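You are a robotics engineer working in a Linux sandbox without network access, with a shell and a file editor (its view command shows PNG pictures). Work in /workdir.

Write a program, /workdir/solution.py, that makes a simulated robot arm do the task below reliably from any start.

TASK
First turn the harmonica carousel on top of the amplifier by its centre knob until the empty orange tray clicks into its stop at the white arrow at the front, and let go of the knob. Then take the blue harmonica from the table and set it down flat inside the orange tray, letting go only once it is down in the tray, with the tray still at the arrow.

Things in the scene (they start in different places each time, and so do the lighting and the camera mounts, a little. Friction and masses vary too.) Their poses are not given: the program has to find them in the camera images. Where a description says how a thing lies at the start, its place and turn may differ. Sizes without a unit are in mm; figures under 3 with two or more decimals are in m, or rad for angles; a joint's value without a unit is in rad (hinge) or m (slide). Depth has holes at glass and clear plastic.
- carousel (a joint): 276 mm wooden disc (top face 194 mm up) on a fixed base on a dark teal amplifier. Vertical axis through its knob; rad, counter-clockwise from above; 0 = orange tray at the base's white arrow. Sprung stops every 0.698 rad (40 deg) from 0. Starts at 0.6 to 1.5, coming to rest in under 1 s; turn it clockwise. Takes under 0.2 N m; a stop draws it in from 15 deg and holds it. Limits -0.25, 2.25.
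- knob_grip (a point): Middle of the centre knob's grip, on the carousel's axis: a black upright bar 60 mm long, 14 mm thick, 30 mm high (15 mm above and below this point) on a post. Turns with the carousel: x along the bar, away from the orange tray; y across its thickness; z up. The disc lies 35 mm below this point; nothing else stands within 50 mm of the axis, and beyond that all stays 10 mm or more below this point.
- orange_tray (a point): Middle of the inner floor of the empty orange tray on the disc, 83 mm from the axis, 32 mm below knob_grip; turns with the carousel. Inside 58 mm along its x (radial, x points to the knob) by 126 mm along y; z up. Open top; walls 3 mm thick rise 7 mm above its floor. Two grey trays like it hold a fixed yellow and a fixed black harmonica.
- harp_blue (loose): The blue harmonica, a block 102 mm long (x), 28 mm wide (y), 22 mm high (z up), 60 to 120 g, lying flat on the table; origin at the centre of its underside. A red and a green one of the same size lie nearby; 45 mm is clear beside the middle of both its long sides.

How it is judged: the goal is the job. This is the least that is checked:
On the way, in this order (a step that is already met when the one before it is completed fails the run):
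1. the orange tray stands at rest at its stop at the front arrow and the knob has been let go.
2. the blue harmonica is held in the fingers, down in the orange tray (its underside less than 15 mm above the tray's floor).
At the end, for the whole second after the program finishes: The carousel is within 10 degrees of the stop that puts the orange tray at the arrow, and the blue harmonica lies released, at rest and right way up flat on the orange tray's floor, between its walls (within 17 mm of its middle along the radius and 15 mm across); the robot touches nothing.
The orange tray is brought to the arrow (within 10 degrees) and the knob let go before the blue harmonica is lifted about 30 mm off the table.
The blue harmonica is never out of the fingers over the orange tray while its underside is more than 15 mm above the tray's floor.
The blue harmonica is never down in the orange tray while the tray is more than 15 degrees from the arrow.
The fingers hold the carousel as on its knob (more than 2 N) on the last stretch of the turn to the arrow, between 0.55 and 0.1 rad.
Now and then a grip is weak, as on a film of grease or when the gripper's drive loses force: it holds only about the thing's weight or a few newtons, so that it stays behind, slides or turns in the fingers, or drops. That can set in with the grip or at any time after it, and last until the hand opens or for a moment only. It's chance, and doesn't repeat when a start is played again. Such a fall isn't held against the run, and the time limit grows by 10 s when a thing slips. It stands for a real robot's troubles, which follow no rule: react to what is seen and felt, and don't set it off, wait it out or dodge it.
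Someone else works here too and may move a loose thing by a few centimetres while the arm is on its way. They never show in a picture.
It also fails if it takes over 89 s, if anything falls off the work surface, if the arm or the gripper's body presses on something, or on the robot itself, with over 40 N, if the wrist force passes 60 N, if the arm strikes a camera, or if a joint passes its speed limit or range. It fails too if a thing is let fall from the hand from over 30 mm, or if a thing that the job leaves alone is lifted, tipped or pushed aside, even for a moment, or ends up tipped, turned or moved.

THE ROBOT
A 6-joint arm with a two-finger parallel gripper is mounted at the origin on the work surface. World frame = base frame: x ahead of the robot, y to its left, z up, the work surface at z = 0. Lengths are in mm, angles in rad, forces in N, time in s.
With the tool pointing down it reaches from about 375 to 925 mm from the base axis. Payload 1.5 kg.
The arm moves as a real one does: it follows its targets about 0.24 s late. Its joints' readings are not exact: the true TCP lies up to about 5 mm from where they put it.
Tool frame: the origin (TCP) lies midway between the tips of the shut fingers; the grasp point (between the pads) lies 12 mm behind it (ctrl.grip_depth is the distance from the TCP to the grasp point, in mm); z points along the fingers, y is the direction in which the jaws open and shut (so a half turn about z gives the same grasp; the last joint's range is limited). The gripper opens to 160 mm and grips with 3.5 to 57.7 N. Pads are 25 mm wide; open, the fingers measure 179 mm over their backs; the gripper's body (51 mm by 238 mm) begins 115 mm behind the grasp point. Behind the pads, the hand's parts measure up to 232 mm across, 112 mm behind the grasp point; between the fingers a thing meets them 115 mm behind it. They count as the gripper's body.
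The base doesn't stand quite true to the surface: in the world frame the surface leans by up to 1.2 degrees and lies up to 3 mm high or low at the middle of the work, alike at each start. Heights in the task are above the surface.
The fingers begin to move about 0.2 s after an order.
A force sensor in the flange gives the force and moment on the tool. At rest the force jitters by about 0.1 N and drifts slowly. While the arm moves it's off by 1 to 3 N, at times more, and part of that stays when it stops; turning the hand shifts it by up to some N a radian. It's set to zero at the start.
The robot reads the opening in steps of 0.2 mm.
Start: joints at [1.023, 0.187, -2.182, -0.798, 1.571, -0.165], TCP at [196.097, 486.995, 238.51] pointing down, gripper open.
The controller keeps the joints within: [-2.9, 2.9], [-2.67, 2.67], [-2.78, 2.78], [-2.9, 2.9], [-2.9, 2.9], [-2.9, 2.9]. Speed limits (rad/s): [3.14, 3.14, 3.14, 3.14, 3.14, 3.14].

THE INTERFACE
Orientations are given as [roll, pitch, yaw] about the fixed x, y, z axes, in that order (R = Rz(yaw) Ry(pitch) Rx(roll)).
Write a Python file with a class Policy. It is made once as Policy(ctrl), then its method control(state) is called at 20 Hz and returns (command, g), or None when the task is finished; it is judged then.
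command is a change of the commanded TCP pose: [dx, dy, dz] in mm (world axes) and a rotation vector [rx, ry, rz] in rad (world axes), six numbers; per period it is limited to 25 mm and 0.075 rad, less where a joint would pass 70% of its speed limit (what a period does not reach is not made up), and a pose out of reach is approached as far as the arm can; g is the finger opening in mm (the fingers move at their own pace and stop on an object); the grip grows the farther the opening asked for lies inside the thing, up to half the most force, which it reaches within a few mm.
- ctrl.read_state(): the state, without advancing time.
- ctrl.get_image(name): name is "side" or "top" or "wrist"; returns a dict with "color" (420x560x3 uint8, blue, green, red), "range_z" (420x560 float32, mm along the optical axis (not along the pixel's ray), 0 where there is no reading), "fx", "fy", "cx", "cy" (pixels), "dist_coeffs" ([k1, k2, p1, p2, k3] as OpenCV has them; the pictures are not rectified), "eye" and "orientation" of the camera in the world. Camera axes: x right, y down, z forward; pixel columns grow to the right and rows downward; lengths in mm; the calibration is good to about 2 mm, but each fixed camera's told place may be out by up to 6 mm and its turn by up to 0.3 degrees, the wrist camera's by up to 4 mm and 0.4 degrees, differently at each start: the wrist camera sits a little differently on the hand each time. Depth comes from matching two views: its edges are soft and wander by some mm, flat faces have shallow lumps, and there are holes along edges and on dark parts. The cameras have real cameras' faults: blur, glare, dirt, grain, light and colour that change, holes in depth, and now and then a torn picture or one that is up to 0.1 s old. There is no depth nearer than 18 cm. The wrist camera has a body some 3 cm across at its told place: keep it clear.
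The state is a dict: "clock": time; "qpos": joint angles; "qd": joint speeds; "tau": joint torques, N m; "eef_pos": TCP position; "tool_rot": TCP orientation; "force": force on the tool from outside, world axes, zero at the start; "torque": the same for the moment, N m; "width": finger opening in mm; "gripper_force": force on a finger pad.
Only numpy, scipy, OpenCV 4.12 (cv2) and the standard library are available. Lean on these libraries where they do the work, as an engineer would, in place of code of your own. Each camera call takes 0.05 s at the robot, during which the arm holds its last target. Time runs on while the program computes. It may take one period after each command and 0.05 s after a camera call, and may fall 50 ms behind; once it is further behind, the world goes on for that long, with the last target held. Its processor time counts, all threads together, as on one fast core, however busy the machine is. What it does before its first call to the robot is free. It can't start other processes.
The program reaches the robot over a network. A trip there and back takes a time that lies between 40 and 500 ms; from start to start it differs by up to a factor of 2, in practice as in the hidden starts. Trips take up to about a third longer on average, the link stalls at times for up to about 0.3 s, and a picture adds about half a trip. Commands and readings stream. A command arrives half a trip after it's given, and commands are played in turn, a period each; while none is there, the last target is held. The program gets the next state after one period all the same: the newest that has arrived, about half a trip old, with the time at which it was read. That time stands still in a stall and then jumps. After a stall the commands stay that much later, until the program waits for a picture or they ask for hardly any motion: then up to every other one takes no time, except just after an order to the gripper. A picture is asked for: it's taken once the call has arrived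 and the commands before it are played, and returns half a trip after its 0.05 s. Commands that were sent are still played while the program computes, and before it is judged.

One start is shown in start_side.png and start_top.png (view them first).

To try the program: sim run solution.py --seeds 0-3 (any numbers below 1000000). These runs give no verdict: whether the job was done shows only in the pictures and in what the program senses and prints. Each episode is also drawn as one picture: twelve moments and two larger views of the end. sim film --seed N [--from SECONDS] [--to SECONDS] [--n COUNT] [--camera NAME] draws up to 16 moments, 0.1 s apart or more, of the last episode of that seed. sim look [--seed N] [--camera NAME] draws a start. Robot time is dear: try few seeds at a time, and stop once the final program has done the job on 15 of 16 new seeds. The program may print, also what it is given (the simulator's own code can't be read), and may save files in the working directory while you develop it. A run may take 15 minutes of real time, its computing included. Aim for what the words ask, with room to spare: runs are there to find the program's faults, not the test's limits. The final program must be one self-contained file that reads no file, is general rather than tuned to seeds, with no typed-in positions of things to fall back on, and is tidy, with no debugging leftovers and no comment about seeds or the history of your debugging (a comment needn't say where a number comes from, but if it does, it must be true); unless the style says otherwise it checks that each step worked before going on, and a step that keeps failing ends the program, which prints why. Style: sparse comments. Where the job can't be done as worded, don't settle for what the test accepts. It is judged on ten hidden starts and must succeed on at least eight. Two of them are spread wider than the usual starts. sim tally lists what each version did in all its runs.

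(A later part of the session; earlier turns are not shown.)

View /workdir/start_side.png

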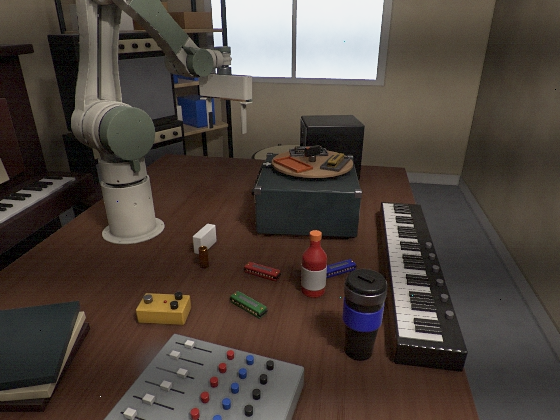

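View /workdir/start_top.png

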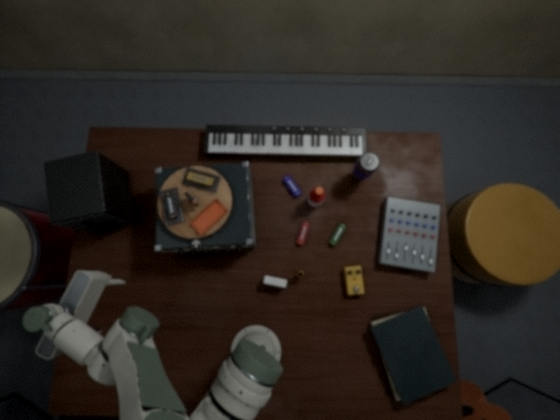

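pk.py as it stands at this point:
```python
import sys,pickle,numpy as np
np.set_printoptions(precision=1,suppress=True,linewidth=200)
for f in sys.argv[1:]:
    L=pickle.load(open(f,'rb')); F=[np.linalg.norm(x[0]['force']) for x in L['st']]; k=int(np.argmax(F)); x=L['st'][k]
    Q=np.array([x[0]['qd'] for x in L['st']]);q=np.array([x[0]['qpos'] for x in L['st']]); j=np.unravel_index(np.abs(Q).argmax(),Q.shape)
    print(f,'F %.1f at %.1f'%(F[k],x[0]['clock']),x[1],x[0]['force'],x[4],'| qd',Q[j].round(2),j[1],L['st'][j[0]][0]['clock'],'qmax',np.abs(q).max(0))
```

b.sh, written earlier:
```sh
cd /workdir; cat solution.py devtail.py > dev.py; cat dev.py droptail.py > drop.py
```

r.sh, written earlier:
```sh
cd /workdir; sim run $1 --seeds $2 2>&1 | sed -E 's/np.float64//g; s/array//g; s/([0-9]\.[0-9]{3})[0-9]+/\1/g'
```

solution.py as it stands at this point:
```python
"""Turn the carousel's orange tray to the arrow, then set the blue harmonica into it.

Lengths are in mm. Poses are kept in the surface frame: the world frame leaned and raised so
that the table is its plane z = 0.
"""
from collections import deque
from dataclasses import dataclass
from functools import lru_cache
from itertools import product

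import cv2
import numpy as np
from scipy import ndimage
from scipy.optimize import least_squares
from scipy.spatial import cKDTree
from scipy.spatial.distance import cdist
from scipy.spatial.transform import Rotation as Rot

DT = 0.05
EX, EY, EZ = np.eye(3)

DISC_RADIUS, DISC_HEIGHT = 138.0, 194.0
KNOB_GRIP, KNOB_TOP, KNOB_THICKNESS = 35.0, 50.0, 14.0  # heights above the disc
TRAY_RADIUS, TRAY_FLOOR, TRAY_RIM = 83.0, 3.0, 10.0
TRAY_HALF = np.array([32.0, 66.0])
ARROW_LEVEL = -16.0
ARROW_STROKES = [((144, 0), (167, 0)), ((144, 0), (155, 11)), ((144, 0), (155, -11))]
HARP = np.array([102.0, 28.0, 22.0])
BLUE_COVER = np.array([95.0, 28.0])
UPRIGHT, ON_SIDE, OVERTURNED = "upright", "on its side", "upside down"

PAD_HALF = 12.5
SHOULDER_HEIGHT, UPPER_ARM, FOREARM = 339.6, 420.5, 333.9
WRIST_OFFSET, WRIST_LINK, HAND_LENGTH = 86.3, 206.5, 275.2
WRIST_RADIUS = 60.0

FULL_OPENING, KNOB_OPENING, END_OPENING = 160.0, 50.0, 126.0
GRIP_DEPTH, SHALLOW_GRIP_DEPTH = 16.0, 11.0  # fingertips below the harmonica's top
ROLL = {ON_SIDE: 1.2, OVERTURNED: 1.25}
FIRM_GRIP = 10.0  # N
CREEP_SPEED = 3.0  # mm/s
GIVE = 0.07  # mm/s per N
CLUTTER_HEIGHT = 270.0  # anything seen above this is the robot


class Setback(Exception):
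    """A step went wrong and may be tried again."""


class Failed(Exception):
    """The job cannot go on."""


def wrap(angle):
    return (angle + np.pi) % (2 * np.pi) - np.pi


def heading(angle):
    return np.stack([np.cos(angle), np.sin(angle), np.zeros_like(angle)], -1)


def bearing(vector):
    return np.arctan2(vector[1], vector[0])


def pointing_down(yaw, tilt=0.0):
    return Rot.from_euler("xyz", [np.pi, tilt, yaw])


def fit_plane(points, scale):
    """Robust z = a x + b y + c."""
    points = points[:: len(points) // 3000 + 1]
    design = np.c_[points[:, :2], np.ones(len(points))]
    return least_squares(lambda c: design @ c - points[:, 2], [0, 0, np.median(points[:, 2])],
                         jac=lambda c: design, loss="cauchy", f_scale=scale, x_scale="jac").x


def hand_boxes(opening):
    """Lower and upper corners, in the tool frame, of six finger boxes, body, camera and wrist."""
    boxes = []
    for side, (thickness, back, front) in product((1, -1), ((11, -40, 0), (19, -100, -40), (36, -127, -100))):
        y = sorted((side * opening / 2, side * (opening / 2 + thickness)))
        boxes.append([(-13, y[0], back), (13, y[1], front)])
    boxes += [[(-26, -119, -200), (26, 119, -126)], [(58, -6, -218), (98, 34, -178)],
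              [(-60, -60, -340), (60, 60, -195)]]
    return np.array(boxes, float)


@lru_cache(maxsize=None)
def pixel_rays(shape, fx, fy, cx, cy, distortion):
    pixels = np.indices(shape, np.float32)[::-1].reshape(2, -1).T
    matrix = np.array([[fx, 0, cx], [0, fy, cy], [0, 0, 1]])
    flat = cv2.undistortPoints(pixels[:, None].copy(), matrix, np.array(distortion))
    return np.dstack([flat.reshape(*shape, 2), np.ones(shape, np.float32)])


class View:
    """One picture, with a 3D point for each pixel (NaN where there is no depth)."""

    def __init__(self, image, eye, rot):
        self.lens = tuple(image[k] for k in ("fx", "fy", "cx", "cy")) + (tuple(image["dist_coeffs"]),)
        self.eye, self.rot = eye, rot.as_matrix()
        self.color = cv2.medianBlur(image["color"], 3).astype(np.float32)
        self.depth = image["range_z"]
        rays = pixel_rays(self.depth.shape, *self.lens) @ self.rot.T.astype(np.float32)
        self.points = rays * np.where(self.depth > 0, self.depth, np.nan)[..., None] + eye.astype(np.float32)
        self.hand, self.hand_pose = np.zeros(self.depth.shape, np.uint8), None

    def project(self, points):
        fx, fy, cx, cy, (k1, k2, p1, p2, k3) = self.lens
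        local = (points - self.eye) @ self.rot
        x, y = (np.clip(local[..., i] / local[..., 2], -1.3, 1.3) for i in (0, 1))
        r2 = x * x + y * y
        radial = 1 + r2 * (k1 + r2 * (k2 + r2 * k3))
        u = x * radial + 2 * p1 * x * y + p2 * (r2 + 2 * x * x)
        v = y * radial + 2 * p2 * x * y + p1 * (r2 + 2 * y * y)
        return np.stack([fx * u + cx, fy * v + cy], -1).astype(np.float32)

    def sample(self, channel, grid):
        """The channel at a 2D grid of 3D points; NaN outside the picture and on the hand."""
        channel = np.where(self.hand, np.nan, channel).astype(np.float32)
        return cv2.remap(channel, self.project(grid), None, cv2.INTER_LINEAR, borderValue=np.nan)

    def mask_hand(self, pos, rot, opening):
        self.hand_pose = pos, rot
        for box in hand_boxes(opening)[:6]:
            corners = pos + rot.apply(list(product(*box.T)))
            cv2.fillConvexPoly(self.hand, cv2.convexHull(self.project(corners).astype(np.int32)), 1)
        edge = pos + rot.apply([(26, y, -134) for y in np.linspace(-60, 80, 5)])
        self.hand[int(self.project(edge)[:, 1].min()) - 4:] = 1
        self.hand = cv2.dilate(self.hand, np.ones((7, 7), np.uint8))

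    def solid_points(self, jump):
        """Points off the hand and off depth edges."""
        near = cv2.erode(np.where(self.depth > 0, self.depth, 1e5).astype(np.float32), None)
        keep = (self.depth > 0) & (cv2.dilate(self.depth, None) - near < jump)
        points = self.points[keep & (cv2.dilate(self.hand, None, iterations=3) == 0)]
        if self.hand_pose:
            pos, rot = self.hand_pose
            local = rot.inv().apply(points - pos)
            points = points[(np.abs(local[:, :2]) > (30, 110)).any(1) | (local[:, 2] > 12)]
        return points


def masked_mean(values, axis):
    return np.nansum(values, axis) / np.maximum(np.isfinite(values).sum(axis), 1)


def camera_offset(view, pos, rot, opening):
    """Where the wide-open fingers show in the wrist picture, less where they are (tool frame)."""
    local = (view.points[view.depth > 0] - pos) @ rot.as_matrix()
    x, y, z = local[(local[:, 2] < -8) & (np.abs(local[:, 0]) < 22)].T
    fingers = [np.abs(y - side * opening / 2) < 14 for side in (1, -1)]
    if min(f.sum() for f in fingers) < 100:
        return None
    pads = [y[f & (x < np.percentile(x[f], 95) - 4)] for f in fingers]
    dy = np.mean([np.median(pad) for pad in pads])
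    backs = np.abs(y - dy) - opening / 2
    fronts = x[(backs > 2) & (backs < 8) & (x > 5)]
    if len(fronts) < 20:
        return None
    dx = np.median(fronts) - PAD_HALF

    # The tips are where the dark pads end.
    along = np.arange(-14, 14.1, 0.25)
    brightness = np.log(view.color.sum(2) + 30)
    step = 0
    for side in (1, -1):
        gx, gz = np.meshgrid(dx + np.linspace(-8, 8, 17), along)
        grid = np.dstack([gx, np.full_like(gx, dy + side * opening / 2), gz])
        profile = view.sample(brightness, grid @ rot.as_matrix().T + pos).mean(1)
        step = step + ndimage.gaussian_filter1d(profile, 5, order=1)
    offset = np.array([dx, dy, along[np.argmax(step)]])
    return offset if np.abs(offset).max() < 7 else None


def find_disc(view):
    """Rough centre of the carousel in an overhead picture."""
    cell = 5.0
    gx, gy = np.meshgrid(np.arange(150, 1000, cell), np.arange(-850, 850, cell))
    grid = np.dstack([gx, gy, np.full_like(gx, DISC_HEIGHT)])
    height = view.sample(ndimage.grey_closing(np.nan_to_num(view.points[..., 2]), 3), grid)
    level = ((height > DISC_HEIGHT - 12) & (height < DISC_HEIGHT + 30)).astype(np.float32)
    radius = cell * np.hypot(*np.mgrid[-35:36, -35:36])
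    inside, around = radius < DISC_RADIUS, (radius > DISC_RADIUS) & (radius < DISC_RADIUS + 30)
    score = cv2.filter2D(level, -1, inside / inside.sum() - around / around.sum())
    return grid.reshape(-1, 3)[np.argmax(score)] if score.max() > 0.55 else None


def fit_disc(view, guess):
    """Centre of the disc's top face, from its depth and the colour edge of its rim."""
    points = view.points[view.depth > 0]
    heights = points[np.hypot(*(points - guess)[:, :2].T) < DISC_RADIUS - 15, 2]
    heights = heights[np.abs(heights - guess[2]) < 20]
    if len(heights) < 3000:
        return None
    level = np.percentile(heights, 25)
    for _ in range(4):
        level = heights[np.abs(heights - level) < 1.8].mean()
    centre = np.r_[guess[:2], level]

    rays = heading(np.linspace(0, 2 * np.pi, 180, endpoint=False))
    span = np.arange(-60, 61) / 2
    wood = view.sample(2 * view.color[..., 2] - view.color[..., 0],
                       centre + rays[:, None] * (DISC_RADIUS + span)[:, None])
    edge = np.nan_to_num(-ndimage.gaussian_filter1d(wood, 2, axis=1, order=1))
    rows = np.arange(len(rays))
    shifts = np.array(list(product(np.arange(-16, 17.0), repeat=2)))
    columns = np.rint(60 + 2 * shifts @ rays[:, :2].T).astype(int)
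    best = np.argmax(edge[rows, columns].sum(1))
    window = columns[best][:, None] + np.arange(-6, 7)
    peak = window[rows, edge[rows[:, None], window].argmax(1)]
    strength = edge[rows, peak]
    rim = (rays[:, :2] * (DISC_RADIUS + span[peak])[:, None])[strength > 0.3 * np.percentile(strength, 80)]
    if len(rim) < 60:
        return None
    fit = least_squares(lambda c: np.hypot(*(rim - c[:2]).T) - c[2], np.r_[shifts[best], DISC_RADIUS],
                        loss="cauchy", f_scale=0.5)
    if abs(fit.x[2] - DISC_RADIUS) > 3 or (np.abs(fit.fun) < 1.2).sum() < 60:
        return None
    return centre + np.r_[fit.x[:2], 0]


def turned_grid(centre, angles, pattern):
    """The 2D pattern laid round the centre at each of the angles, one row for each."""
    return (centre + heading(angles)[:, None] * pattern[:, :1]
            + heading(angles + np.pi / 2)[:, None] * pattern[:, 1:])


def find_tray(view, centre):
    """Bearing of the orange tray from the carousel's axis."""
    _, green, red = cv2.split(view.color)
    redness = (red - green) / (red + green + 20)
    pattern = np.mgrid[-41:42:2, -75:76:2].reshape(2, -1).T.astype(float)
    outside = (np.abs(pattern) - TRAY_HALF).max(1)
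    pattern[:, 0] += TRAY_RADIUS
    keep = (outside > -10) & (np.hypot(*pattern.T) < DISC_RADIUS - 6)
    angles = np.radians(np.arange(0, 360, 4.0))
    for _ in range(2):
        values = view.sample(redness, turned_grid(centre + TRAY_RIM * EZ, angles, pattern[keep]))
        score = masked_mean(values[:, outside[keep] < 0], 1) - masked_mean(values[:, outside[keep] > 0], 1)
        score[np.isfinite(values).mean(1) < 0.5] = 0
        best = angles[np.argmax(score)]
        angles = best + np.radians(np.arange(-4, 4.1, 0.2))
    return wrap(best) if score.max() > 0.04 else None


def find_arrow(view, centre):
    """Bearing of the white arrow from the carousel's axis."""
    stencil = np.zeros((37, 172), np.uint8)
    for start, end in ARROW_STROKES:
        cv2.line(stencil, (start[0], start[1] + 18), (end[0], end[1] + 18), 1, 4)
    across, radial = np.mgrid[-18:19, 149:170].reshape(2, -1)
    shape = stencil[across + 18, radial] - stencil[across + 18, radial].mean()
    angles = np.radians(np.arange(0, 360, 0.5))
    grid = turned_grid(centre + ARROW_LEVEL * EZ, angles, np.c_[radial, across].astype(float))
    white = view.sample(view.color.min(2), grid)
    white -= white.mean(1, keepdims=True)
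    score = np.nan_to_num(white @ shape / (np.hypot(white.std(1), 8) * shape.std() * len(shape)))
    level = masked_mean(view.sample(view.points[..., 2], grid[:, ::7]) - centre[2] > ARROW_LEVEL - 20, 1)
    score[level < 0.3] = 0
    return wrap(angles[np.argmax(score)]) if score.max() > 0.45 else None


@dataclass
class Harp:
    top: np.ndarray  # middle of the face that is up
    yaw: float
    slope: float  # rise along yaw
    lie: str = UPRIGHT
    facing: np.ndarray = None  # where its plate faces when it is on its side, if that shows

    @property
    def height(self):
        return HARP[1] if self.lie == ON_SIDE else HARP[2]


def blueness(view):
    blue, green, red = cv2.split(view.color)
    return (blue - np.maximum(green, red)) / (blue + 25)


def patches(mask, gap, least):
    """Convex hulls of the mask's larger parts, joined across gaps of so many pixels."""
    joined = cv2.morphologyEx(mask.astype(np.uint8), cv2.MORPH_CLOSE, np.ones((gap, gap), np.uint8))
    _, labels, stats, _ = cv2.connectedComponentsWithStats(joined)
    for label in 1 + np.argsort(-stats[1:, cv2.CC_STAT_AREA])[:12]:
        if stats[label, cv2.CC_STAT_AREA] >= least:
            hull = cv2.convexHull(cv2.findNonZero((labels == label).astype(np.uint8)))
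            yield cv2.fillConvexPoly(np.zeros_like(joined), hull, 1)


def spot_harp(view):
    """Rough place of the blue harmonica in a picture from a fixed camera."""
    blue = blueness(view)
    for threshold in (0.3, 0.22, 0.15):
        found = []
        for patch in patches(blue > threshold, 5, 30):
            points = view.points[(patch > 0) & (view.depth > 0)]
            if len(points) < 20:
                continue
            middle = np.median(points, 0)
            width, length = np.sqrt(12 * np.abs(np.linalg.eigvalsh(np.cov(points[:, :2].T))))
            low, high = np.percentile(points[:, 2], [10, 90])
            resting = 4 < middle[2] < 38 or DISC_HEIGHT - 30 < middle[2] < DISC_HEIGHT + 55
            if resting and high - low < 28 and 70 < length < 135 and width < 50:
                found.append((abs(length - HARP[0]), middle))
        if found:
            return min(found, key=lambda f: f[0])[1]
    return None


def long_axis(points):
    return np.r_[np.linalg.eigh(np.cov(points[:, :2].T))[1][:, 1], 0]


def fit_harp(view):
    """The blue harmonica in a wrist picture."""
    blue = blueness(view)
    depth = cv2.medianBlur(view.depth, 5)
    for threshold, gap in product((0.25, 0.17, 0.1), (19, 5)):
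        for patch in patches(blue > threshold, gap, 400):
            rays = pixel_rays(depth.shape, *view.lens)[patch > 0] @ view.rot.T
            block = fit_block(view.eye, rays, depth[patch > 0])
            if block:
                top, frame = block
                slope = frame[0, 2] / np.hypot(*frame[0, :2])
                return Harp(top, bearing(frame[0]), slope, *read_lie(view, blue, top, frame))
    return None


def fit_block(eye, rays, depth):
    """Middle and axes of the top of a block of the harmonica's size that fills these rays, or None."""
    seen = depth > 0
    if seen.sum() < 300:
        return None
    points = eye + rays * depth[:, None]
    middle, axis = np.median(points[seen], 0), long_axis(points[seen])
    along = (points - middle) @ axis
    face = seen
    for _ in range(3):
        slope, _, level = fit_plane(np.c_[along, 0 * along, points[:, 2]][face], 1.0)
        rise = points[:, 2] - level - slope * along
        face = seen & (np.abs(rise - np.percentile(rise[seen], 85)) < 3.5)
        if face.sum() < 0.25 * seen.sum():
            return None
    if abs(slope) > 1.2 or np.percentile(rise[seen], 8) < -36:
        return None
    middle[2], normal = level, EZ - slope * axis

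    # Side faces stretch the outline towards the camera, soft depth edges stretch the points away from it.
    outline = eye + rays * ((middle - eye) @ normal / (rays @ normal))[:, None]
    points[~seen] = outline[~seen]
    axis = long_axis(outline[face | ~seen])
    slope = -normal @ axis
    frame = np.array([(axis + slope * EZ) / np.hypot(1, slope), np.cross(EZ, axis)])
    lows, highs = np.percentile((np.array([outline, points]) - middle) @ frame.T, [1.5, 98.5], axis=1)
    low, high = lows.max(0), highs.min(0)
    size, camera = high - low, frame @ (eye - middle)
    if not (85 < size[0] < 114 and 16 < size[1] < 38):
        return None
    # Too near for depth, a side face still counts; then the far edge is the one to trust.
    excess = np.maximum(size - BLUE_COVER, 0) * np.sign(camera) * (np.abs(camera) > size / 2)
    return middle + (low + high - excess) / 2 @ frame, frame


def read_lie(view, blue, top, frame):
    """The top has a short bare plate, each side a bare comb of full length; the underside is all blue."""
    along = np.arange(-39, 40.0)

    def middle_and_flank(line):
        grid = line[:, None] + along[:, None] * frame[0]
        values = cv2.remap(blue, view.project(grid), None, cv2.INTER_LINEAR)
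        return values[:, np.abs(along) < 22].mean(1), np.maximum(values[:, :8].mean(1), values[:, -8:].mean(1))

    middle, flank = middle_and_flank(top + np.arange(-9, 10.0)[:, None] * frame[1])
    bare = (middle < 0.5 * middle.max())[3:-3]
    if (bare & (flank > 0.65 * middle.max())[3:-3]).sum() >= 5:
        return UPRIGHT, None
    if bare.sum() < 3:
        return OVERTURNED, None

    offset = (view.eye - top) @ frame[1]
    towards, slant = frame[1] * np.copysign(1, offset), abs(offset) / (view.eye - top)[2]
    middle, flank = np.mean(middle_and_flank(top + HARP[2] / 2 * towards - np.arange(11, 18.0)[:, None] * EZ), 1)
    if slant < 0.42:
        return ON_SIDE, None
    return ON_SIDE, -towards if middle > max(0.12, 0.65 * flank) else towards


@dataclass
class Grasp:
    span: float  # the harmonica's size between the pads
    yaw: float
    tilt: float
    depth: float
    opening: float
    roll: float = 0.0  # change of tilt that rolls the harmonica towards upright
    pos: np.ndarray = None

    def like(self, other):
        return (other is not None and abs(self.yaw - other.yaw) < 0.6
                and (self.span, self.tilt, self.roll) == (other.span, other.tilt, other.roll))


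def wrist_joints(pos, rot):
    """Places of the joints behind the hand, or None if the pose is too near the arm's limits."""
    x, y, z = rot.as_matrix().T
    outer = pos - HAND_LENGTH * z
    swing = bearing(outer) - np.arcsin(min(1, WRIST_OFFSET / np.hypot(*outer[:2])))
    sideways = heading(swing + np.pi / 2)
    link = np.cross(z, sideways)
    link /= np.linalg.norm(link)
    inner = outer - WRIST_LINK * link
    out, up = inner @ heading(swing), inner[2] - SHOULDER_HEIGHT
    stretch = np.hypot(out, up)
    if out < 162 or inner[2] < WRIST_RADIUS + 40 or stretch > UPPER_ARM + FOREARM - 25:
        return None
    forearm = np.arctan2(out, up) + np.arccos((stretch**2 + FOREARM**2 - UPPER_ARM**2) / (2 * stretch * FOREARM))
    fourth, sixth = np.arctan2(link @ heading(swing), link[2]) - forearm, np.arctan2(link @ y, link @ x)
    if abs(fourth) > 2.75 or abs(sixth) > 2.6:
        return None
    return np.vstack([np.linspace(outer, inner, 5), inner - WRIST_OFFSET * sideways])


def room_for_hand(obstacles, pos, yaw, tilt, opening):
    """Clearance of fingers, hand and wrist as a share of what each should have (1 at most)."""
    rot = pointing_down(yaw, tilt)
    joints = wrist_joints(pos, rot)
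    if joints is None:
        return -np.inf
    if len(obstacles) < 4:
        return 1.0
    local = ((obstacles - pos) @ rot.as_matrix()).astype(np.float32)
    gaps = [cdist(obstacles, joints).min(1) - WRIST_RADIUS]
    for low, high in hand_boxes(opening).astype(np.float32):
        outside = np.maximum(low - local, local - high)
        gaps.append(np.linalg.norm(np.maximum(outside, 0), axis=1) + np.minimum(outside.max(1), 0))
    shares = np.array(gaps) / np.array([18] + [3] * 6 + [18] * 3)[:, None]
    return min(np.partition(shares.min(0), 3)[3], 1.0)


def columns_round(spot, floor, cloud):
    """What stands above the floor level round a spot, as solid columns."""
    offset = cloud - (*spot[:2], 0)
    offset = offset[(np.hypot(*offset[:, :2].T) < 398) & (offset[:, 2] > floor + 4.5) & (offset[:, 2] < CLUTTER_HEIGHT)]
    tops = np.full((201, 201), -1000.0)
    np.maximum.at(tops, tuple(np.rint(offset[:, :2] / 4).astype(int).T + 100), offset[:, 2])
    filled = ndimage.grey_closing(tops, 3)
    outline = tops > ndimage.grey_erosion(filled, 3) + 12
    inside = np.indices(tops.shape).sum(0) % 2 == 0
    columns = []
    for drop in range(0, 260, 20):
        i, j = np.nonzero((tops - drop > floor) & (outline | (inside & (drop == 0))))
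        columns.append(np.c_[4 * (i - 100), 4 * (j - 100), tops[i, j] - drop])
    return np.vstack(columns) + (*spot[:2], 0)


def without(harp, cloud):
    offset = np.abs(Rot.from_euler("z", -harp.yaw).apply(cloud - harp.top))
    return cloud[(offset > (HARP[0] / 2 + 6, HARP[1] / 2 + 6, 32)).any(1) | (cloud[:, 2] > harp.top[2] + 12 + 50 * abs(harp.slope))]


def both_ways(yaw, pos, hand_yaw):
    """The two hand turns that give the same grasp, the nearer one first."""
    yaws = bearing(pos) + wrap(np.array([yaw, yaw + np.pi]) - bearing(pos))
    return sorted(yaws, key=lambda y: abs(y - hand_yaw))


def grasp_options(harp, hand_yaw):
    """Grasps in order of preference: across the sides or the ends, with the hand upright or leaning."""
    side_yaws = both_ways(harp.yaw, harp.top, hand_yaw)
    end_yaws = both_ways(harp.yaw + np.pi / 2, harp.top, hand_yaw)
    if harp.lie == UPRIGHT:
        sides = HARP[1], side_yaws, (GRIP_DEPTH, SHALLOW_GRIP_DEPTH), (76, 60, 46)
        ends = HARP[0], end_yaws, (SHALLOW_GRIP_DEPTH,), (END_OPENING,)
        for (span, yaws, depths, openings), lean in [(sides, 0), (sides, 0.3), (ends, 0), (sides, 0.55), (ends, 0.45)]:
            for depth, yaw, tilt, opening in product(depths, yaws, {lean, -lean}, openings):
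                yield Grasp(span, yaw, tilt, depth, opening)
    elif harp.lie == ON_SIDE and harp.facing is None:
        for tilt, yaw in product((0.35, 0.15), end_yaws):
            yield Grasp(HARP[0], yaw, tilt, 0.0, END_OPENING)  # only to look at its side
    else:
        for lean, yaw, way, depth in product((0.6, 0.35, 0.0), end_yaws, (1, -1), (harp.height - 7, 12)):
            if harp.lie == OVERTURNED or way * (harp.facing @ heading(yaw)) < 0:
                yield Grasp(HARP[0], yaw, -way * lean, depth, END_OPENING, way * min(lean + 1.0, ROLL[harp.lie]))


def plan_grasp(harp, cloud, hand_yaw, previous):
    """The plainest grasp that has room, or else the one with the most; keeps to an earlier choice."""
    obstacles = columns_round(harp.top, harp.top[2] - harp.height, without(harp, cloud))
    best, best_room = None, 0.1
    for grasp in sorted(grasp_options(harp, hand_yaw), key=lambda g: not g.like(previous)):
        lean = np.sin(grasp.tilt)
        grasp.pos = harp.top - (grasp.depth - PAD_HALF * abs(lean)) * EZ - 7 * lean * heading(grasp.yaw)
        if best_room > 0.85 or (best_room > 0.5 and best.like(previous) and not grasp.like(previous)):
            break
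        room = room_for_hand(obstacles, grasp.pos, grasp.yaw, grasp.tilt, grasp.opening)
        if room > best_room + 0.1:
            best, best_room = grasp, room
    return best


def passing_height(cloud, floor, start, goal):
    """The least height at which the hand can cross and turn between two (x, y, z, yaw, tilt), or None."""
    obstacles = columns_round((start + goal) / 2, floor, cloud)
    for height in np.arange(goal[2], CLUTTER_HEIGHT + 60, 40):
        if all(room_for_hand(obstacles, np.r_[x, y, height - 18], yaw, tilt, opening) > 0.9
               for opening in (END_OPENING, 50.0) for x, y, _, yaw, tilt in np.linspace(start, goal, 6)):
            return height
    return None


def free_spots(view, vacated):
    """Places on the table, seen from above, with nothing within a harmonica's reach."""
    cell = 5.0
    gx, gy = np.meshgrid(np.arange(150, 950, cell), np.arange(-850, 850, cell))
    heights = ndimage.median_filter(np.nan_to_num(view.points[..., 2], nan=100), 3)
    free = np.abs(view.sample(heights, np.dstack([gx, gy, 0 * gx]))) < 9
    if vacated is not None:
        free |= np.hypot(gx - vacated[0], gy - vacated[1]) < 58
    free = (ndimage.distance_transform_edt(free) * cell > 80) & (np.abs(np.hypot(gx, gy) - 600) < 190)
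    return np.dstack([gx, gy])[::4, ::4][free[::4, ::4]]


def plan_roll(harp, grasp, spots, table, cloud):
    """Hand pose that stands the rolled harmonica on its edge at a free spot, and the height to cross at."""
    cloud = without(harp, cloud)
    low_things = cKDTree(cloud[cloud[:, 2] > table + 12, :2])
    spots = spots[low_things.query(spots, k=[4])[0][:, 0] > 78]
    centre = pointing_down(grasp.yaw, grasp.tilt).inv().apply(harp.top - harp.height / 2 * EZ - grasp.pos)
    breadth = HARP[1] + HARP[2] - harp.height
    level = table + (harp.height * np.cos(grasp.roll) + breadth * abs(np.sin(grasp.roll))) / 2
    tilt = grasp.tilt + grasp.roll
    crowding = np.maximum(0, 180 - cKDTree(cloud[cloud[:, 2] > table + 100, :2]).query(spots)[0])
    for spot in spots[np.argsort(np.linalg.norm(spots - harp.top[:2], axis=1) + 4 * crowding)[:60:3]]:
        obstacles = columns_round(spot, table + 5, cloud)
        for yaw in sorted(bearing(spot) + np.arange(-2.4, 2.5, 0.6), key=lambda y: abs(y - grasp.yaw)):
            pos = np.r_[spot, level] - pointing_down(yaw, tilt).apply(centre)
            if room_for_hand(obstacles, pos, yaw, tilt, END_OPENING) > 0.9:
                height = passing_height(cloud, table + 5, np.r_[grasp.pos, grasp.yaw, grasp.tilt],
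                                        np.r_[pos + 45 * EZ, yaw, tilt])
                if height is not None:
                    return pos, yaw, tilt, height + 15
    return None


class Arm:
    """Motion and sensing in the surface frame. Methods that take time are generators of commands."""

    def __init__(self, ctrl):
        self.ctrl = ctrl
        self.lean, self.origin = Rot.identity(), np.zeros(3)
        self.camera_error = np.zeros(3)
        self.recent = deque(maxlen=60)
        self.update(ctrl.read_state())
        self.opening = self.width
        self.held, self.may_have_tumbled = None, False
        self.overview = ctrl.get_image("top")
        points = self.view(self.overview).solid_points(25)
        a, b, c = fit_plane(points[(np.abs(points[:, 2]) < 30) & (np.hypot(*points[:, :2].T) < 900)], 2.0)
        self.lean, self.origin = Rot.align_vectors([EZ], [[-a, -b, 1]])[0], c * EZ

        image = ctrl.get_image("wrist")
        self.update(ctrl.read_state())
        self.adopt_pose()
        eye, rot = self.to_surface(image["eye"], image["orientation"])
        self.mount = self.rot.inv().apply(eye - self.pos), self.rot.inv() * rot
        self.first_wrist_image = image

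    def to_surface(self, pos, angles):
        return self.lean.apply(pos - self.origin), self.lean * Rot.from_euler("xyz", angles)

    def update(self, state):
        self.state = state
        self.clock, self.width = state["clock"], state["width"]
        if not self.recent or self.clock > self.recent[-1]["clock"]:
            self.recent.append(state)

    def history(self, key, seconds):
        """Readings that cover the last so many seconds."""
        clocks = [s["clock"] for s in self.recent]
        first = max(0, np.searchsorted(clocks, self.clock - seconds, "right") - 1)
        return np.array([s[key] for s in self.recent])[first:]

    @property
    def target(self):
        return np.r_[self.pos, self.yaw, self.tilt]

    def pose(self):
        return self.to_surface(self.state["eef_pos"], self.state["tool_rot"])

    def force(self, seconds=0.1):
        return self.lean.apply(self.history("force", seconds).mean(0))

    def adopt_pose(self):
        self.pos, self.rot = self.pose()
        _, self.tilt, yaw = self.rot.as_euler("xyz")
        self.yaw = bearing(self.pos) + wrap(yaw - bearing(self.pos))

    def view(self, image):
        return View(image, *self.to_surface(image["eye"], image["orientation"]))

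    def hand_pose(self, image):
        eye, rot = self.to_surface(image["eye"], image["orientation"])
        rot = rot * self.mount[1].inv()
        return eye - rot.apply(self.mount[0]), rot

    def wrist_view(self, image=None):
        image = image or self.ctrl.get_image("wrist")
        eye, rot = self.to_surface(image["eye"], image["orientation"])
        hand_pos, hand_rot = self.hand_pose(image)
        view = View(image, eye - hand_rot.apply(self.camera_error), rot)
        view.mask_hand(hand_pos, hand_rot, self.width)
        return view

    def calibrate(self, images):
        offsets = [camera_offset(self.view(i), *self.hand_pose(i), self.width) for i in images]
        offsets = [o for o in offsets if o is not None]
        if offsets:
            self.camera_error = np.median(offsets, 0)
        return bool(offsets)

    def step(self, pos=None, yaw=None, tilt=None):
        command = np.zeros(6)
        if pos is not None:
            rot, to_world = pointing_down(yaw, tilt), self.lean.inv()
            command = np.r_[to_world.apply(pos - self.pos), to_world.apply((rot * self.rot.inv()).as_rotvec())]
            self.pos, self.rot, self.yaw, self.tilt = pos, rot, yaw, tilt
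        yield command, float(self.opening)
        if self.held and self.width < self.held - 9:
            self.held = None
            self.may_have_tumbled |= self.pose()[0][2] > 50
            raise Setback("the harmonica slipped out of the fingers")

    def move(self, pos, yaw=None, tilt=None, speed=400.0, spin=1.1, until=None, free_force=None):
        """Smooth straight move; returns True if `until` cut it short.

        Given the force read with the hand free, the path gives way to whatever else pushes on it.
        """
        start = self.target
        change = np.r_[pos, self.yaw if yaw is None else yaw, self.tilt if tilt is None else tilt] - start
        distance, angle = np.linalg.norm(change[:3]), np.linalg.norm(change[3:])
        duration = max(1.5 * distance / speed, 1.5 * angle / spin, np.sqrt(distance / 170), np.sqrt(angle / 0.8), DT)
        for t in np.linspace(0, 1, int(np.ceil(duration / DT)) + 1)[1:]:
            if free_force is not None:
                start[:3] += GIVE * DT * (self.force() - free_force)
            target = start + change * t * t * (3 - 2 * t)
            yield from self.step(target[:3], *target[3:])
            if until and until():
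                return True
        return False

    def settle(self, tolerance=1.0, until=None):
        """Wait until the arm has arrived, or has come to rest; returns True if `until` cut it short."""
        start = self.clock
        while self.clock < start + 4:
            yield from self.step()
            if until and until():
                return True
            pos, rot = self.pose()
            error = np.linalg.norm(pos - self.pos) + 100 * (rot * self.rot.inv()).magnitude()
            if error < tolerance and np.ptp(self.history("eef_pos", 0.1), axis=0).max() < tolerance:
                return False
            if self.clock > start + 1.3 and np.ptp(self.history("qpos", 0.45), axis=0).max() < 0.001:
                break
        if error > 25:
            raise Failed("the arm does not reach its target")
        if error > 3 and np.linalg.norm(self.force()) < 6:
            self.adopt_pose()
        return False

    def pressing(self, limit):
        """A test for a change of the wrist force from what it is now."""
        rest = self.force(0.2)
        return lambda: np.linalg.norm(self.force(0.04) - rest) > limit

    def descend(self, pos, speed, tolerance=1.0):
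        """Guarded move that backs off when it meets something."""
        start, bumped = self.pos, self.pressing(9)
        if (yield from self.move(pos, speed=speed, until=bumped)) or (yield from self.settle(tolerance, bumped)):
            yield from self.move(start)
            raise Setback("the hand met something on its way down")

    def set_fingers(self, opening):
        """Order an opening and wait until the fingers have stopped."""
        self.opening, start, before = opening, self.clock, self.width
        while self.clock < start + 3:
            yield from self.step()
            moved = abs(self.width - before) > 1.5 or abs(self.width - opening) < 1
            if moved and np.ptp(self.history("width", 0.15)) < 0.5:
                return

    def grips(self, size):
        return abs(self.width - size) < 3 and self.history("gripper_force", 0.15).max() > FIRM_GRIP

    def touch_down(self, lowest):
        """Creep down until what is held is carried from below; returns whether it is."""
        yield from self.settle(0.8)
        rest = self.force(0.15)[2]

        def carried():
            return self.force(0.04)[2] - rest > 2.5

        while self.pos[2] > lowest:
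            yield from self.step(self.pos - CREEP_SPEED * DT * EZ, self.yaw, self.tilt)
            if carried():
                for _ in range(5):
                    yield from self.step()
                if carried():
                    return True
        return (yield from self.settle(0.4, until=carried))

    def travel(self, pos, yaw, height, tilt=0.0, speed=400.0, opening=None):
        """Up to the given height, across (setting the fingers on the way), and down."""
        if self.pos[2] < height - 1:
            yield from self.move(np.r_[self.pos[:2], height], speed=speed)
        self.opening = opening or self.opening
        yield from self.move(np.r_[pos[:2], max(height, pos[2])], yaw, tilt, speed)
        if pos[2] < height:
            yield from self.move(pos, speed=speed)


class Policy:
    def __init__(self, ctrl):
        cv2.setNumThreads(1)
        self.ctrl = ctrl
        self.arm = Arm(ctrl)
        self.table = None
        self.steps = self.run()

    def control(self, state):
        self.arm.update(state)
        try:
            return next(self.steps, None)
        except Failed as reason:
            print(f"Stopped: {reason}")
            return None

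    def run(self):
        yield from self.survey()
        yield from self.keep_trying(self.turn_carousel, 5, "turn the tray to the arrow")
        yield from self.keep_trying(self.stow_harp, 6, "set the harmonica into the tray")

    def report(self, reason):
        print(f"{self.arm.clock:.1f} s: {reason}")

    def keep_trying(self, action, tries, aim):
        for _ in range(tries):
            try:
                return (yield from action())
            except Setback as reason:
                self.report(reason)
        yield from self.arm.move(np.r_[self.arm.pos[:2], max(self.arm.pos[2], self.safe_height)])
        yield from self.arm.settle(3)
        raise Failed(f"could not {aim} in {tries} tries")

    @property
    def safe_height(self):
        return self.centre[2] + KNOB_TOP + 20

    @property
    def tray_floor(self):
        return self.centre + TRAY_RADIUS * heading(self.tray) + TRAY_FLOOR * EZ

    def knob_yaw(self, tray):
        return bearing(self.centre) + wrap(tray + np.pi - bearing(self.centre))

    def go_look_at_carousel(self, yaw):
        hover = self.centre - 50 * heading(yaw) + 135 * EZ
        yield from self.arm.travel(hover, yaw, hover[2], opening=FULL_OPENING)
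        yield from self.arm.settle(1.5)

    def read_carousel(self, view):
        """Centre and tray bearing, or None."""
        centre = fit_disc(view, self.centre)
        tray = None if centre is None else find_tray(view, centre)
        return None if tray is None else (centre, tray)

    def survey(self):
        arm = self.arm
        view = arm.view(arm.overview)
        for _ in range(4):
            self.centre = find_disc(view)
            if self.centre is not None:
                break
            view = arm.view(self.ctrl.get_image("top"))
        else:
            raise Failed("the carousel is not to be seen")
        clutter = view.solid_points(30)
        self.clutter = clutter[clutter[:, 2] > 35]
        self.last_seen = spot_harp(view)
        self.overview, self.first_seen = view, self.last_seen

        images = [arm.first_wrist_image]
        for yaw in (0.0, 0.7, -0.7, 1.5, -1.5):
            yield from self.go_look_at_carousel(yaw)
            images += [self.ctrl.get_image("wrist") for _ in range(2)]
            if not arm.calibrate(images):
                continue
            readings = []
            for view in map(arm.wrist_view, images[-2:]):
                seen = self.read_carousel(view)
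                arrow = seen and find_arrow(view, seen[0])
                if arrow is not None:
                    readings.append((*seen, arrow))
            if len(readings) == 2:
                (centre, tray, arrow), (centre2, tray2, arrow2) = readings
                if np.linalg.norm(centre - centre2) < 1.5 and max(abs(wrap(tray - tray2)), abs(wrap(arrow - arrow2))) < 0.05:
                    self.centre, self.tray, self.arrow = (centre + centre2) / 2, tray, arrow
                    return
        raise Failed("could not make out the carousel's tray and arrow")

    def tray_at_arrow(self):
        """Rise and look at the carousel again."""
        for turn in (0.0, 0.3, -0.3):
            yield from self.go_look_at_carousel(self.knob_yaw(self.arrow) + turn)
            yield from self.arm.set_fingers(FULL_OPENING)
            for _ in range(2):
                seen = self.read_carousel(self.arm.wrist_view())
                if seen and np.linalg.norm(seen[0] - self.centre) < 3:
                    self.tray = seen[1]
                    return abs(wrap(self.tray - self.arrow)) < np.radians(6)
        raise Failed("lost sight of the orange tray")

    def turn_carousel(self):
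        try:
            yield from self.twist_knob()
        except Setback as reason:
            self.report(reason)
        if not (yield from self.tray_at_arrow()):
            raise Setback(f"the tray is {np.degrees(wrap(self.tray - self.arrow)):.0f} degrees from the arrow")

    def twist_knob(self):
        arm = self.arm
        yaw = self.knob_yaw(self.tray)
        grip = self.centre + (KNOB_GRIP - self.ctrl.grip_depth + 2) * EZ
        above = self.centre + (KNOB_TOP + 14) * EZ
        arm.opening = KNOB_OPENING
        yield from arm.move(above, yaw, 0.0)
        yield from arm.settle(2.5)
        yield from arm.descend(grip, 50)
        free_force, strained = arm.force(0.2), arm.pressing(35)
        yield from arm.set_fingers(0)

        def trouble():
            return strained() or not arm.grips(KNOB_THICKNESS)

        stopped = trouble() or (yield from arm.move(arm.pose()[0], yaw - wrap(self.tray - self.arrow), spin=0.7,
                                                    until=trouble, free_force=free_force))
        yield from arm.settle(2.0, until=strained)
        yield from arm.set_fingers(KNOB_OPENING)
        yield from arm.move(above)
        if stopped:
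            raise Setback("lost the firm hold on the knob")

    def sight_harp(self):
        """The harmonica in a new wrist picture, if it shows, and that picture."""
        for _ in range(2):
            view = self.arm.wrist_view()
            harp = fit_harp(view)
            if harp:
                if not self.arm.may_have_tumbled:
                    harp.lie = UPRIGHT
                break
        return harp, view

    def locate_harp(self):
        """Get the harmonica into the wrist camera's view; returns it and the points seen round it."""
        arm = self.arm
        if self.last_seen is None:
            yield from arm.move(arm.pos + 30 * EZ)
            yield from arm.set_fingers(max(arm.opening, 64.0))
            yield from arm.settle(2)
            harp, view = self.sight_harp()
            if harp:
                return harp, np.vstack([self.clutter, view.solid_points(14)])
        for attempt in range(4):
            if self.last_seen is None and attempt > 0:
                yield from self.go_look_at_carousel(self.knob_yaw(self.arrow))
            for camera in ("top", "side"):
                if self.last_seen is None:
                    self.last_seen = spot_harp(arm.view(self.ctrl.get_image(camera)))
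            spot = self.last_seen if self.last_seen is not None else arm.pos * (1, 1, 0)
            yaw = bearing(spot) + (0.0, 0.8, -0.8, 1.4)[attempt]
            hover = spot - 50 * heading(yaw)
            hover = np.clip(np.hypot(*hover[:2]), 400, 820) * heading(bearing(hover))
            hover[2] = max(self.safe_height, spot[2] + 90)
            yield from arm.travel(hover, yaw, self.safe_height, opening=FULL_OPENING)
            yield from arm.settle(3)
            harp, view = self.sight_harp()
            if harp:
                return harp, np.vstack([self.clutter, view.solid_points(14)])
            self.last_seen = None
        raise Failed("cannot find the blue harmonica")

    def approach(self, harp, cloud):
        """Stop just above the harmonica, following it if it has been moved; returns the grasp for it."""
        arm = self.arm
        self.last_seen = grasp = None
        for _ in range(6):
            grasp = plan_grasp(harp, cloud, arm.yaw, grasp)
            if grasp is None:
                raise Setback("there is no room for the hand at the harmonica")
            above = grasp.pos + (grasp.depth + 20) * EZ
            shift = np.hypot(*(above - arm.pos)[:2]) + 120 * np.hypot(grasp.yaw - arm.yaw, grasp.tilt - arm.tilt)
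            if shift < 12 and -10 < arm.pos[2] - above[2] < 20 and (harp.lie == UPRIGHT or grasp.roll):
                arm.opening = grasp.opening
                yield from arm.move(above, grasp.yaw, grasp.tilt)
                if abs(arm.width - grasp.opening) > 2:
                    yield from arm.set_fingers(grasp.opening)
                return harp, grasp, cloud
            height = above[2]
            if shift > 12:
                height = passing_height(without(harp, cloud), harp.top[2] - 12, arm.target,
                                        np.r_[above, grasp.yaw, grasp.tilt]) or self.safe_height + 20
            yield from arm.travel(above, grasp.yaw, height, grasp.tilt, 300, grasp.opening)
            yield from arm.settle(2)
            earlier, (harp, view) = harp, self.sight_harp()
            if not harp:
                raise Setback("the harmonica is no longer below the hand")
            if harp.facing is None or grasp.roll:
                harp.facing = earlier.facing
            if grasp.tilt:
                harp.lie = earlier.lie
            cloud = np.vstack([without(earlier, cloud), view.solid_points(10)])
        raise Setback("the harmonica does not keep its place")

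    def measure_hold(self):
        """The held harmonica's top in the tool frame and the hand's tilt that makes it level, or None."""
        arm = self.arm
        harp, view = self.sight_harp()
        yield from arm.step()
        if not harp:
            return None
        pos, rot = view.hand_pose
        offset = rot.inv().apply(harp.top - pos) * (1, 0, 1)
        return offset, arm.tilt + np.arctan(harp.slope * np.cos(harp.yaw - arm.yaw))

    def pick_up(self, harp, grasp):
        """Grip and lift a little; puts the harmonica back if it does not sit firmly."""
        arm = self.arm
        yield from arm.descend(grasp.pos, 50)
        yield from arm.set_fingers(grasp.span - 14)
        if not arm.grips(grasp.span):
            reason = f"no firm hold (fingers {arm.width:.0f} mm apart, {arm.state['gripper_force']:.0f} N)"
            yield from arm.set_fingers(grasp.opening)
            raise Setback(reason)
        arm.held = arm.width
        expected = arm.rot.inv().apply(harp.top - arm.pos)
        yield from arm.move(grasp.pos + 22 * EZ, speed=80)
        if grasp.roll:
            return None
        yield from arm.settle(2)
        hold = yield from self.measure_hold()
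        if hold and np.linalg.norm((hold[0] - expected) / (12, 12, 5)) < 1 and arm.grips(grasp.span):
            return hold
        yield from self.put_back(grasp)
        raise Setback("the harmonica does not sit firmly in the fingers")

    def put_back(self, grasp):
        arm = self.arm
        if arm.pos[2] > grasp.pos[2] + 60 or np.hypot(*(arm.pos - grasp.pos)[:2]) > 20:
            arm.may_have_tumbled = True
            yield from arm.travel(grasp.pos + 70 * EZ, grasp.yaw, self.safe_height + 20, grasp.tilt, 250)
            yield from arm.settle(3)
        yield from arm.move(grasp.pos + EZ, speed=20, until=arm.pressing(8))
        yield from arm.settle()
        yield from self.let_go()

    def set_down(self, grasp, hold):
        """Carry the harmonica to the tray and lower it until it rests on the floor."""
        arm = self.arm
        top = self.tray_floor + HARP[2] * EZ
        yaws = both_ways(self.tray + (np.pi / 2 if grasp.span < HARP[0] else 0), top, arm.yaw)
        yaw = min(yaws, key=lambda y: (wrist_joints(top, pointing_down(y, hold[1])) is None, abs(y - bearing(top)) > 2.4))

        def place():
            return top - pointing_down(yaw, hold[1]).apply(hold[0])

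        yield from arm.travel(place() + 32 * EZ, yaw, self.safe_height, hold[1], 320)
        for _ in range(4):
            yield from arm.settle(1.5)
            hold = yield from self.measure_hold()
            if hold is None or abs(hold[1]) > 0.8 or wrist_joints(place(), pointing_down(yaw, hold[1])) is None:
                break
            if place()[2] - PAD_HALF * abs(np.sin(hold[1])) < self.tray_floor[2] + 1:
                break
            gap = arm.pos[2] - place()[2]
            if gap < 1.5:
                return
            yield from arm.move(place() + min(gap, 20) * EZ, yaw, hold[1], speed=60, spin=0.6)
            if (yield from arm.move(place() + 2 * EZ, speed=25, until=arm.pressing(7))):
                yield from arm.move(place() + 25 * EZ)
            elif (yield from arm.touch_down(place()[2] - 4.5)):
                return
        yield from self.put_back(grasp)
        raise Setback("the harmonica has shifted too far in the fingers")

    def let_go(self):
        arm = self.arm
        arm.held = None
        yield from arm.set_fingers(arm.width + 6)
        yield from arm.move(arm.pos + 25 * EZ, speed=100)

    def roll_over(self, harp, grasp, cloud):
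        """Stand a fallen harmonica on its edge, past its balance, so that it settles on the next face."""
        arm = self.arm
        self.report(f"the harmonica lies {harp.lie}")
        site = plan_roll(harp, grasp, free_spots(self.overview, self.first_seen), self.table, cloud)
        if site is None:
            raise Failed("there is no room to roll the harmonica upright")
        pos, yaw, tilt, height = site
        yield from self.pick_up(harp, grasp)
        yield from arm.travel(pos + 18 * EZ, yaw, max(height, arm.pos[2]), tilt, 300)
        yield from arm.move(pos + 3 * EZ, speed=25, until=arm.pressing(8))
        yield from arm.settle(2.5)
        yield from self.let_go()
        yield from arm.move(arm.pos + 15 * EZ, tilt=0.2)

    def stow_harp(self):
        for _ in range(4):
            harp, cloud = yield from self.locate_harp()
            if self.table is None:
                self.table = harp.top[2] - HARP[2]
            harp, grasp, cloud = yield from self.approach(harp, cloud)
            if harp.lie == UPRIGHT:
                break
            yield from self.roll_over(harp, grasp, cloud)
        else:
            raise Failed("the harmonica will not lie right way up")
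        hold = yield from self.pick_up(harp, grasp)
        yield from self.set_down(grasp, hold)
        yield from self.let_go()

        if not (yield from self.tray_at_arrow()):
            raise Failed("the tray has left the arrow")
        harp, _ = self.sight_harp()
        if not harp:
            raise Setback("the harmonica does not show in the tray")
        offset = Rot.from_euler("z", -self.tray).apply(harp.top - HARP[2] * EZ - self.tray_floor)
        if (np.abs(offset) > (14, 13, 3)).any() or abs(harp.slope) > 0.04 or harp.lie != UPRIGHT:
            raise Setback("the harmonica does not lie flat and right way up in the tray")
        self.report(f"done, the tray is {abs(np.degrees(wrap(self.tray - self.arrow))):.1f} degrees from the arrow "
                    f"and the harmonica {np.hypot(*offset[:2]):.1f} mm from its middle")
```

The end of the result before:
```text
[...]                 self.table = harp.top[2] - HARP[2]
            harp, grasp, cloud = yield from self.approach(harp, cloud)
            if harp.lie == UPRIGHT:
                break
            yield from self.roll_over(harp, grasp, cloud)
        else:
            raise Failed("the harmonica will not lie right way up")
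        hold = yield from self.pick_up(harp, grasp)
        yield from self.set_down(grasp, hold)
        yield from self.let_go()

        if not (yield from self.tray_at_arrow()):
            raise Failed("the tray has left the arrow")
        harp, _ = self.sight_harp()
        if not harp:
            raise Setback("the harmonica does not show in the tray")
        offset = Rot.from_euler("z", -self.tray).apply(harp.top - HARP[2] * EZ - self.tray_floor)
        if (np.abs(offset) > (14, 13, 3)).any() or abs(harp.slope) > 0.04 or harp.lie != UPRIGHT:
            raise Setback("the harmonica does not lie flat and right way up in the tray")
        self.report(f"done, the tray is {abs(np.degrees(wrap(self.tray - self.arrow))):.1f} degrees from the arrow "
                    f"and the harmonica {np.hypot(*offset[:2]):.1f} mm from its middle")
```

```bash
cd /workdir; python3 - <<'E'
s=open('solution.py').read()
def rep(a,b):
    global s
    assert s.count(a)==1,(s.count(a),a)
    s=s.replace(a,b)
rep("np.linalg.norm(self.force()) < 6","np.linalg.norm(self.force()) < 12")
rep('''                                        np.r_[above, grasp.yaw, grasp.tilt]) or self.safe_height + 20
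''','''                                        np.r_[above, grasp.yaw, grasp.tilt]) or self.safe_height + 20
                height = max(height, min(arm.pos[2], 120))  # glass may not show in the depth
''')
rep('''            if hold is None or abs(hold[1]) > 0.8 or wrist_joints(place(), pointing_down(yaw, hold[1])) is None:
                break
            if place()[2] - PAD_HALF * abs(np.sin(hold[1])) < self.tray_floor[2] + 1:
                break
            gap = arm.pos[2] - place()[2]
            if gap < 1.5:
                return
            yield from arm.move(place() + min(gap, 20) * EZ, yaw, hold[1], speed=60, spin=0.6)
''','''            if hold is None:
                break
            gap, tilt = arm.pos[2] - place()[2], hold[1]
            if gap < 1.5 and abs(tilt - arm.tilt) < 0.05:
                return
            tips = place()[2] - PAD_HALF * abs(np.sin(tilt)) - self.tray_floor[2]
            if tips < 1 or abs(tilt) > 0.8 or wrist_joints(place(), pointing_down(yaw, tilt)) is None:
                break
            yield from arm.move(place() + np.clip(gap, 4, 20) * EZ, yaw, tilt, speed=60, spin=0.6)
''')
rep("            if grasp.tilt:\n","            if abs(grasp.tilt) > 0.4:\n")
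rep('''        centre = fit_disc(view, self.centre)
        tray =''','''        centre = fit_disc(view, self.centre)
        if centre is None and (guess := find_disc(view)) is not None:
            centre = fit_disc(view, guess)
        tray =''')
rep('''                if np.linalg.norm(centre - centre2) < 1.5 and max(abs(wrap(tray - tray2)), abs(wrap(arrow - arrow2))) < 0.05:
''','''                spread = max(abs(wrap(tray - tray2)), abs(wrap(arrow - arrow2)))
                if np.linalg.norm(centre - centre2) < 1.5 and spread < 0.05:
''')
rep('''        yaw = min(yaws, key=lambda y: (wrist_joints(top, pointing_down(y, hold[1])) is None, abs(y - bearing(top)) > 2.4))
''','''        yaw = min(yaws, key=lambda y: (wrist_joints(top, pointing_down(y, hold[1])) is None,
                                       abs(y - bearing(top)) > 2.4))
''')
rep('''    return cloud[(offset > (HARP[0] / 2 + 6, HARP[1] / 2 + 6, 32)).any(1) | (cloud[:, 2] > harp.top[2] + 12 + 50 * abs(harp.slope))]
''','''    above = cloud[:, 2] > harp.top[2] + 12 + HARP[0] / 2 * abs(harp.slope)
    return cloud[above | (offset[:, :2] > HARP[:2] / 2 + 6).any(1)]
''')
rep('''    offset = offset[(np.hypot(*offset[:, :2].T) < 398) & (offset[:, 2] > floor + 4.5) & (offset[:, 2] < CLUTTER_HEIGHT)]
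''','''    standing = (offset[:, 2] > floor + 4.5) & (offset[:, 2] < CLUTTER_HEIGHT)
    offset = offset[standing & (np.hypot(*offset[:, :2].T) < 398)]
''')
open('solution.py','w').write(s)
E
sh b.sh; awk 'length>120' solution.py; rm d/r_*; sh r.sh dev.py 20-25; python3 pk.py d/r_*
```

```text
seed 20: ran (42.83 s, 0.91 s of it while the program computed)
  peaks (forces smoothed over 0.04 s; joint_speed as a share of its limit): {'wrist_N': 10.17, 'joint_speed': 0.39}; upsets: ['harp_blue was moved 26 mm at 20.0 s']
  printed:
    40.6 s: done, the tray is 0.3 degrees from the arrow and the harmonica 2.4 mm from its middle
    /workdir/d/r_30616.pk
seed 21: ran (41.23 s, 0.92 s of it while the program computed)
  peaks (forces smoothed over 0.04 s; joint_speed as a share of its limit): {'wrist_N': 9.64, 'joint_speed': 0.35}
  printed:
    39.3 s: done, the tray is 0.5 degrees from the arrow and the harmonica 3.2 mm from its middle
    /workdir/d/r_30584.pk
seed 22: ran (41.38 s, 0.89 s of it while the program computed)
  peaks (forces smoothed over 0.04 s; joint_speed as a share of its limit): {'wrist_N': 11.42, 'joint_speed': 0.34}
  printed:
    39.2 s: done, the tray is 0.1 degrees from the arrow and the harmonica 3.1 mm from its middle
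    /workdir/d/r_27866.pk
seed 23: ran (43.41 s, 0.7 s of it while the program computed)
  peaks (forces smoothed over 0.04 s; joint_speed as a share of its limit): {'wrist_N': 10.36, 'joint_speed': 0.34}; upsets: ['harp_blue was moved 27 mm at 19.7 s']
  printed:
    41.3 s: done, the tray is 0.7 degrees from the arrow and the harmonica 5.3 mm from its middle
    /workdir/d/r_29644.pk
seed 24: stopped at 89.00 s: out of time (89.0 s, 1.7 s of it while the program computed)
  peaks (forces smoothed over 0.04 s; joint_speed as a share of its limit): {'wrist_N': 50.89, 'joint_speed': 0.35}; upsets: ['harp_blue was moved 35 mm at 19.4 s']
  printed:
    46.1 s: the harmonica has shifted too far in the fingers
    52.5 s: the hand met something on its way down
    79.3 s: the harmonica has shifted too far in the fingers
seed 25: ran (39.86 s, 0.59 s of it while the program computed)
  peaks (forces smoothed over 0.04 s; joint_speed as a share of its limit): {'wrist_N': 10.62, 'joint_speed': 0.34}
  printed:
    37.7 s: done, the tray is 0.4 degrees from the arrow and the harmonica 2.7 mm from its middle
    /workdir/d/r_28132.pk
seed 20 drawn, picture: /workdir/pics/film_25_20.png
seed 21 drawn, picture: /workdir/pics/film_25_21.png
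seed 22 drawn, picture: /workdir/pics/film_25_22.png
seed 23 drawn, picture: /workdir/pics/film_25_23.png
seed 24 drawn, picture: /workdir/pics/film_25_24.png
seed 25 drawn, picture: /workdir/pics/film_25_25.png
6 run
d/r_27866.pk F 11.5 at 35.0 [481.  205.2 197.5] [-3.4 -1.7 10.9] 33.956 | qd 1.08 5 38.0333 qmax [1.  0.9 2.4 1.7 1.6 1.7]
d/r_28132.pk F 11.7 at 33.4 [461.2 156.7 212.3] [-3.6 -0.6 11.1] 33.956 | qd 1.06 5 36.425 qmax [1.  0.9 2.4 1.5 1.6 1.4]
d/r_29644.pk F 19.1 at 9.8 [588.6 244.9 218.1] [-12.9  -4.9  13.2] 0 | qd -1.07 5 6.7083 qmax [1.  0.9 2.2 1.3 1.6 0.8]
d/r_30584.pk F 9.9 at 10.8 [595.7 250.4 216. ] [-7.   1.4  6.9] 0 | qd -1.1 5 6.3 qmax [1.  0.9 2.2 1.2 1.6 1.7]
d/r_30616.pk F 12.4 at 36.2 [474.1 170.7 194.8] [ 1.8 -6.9 10.1] 33.956 | qd 1.23 5 30.4417 qmax [1.  0.9 2.3 1.4 1.6 1.5]
```

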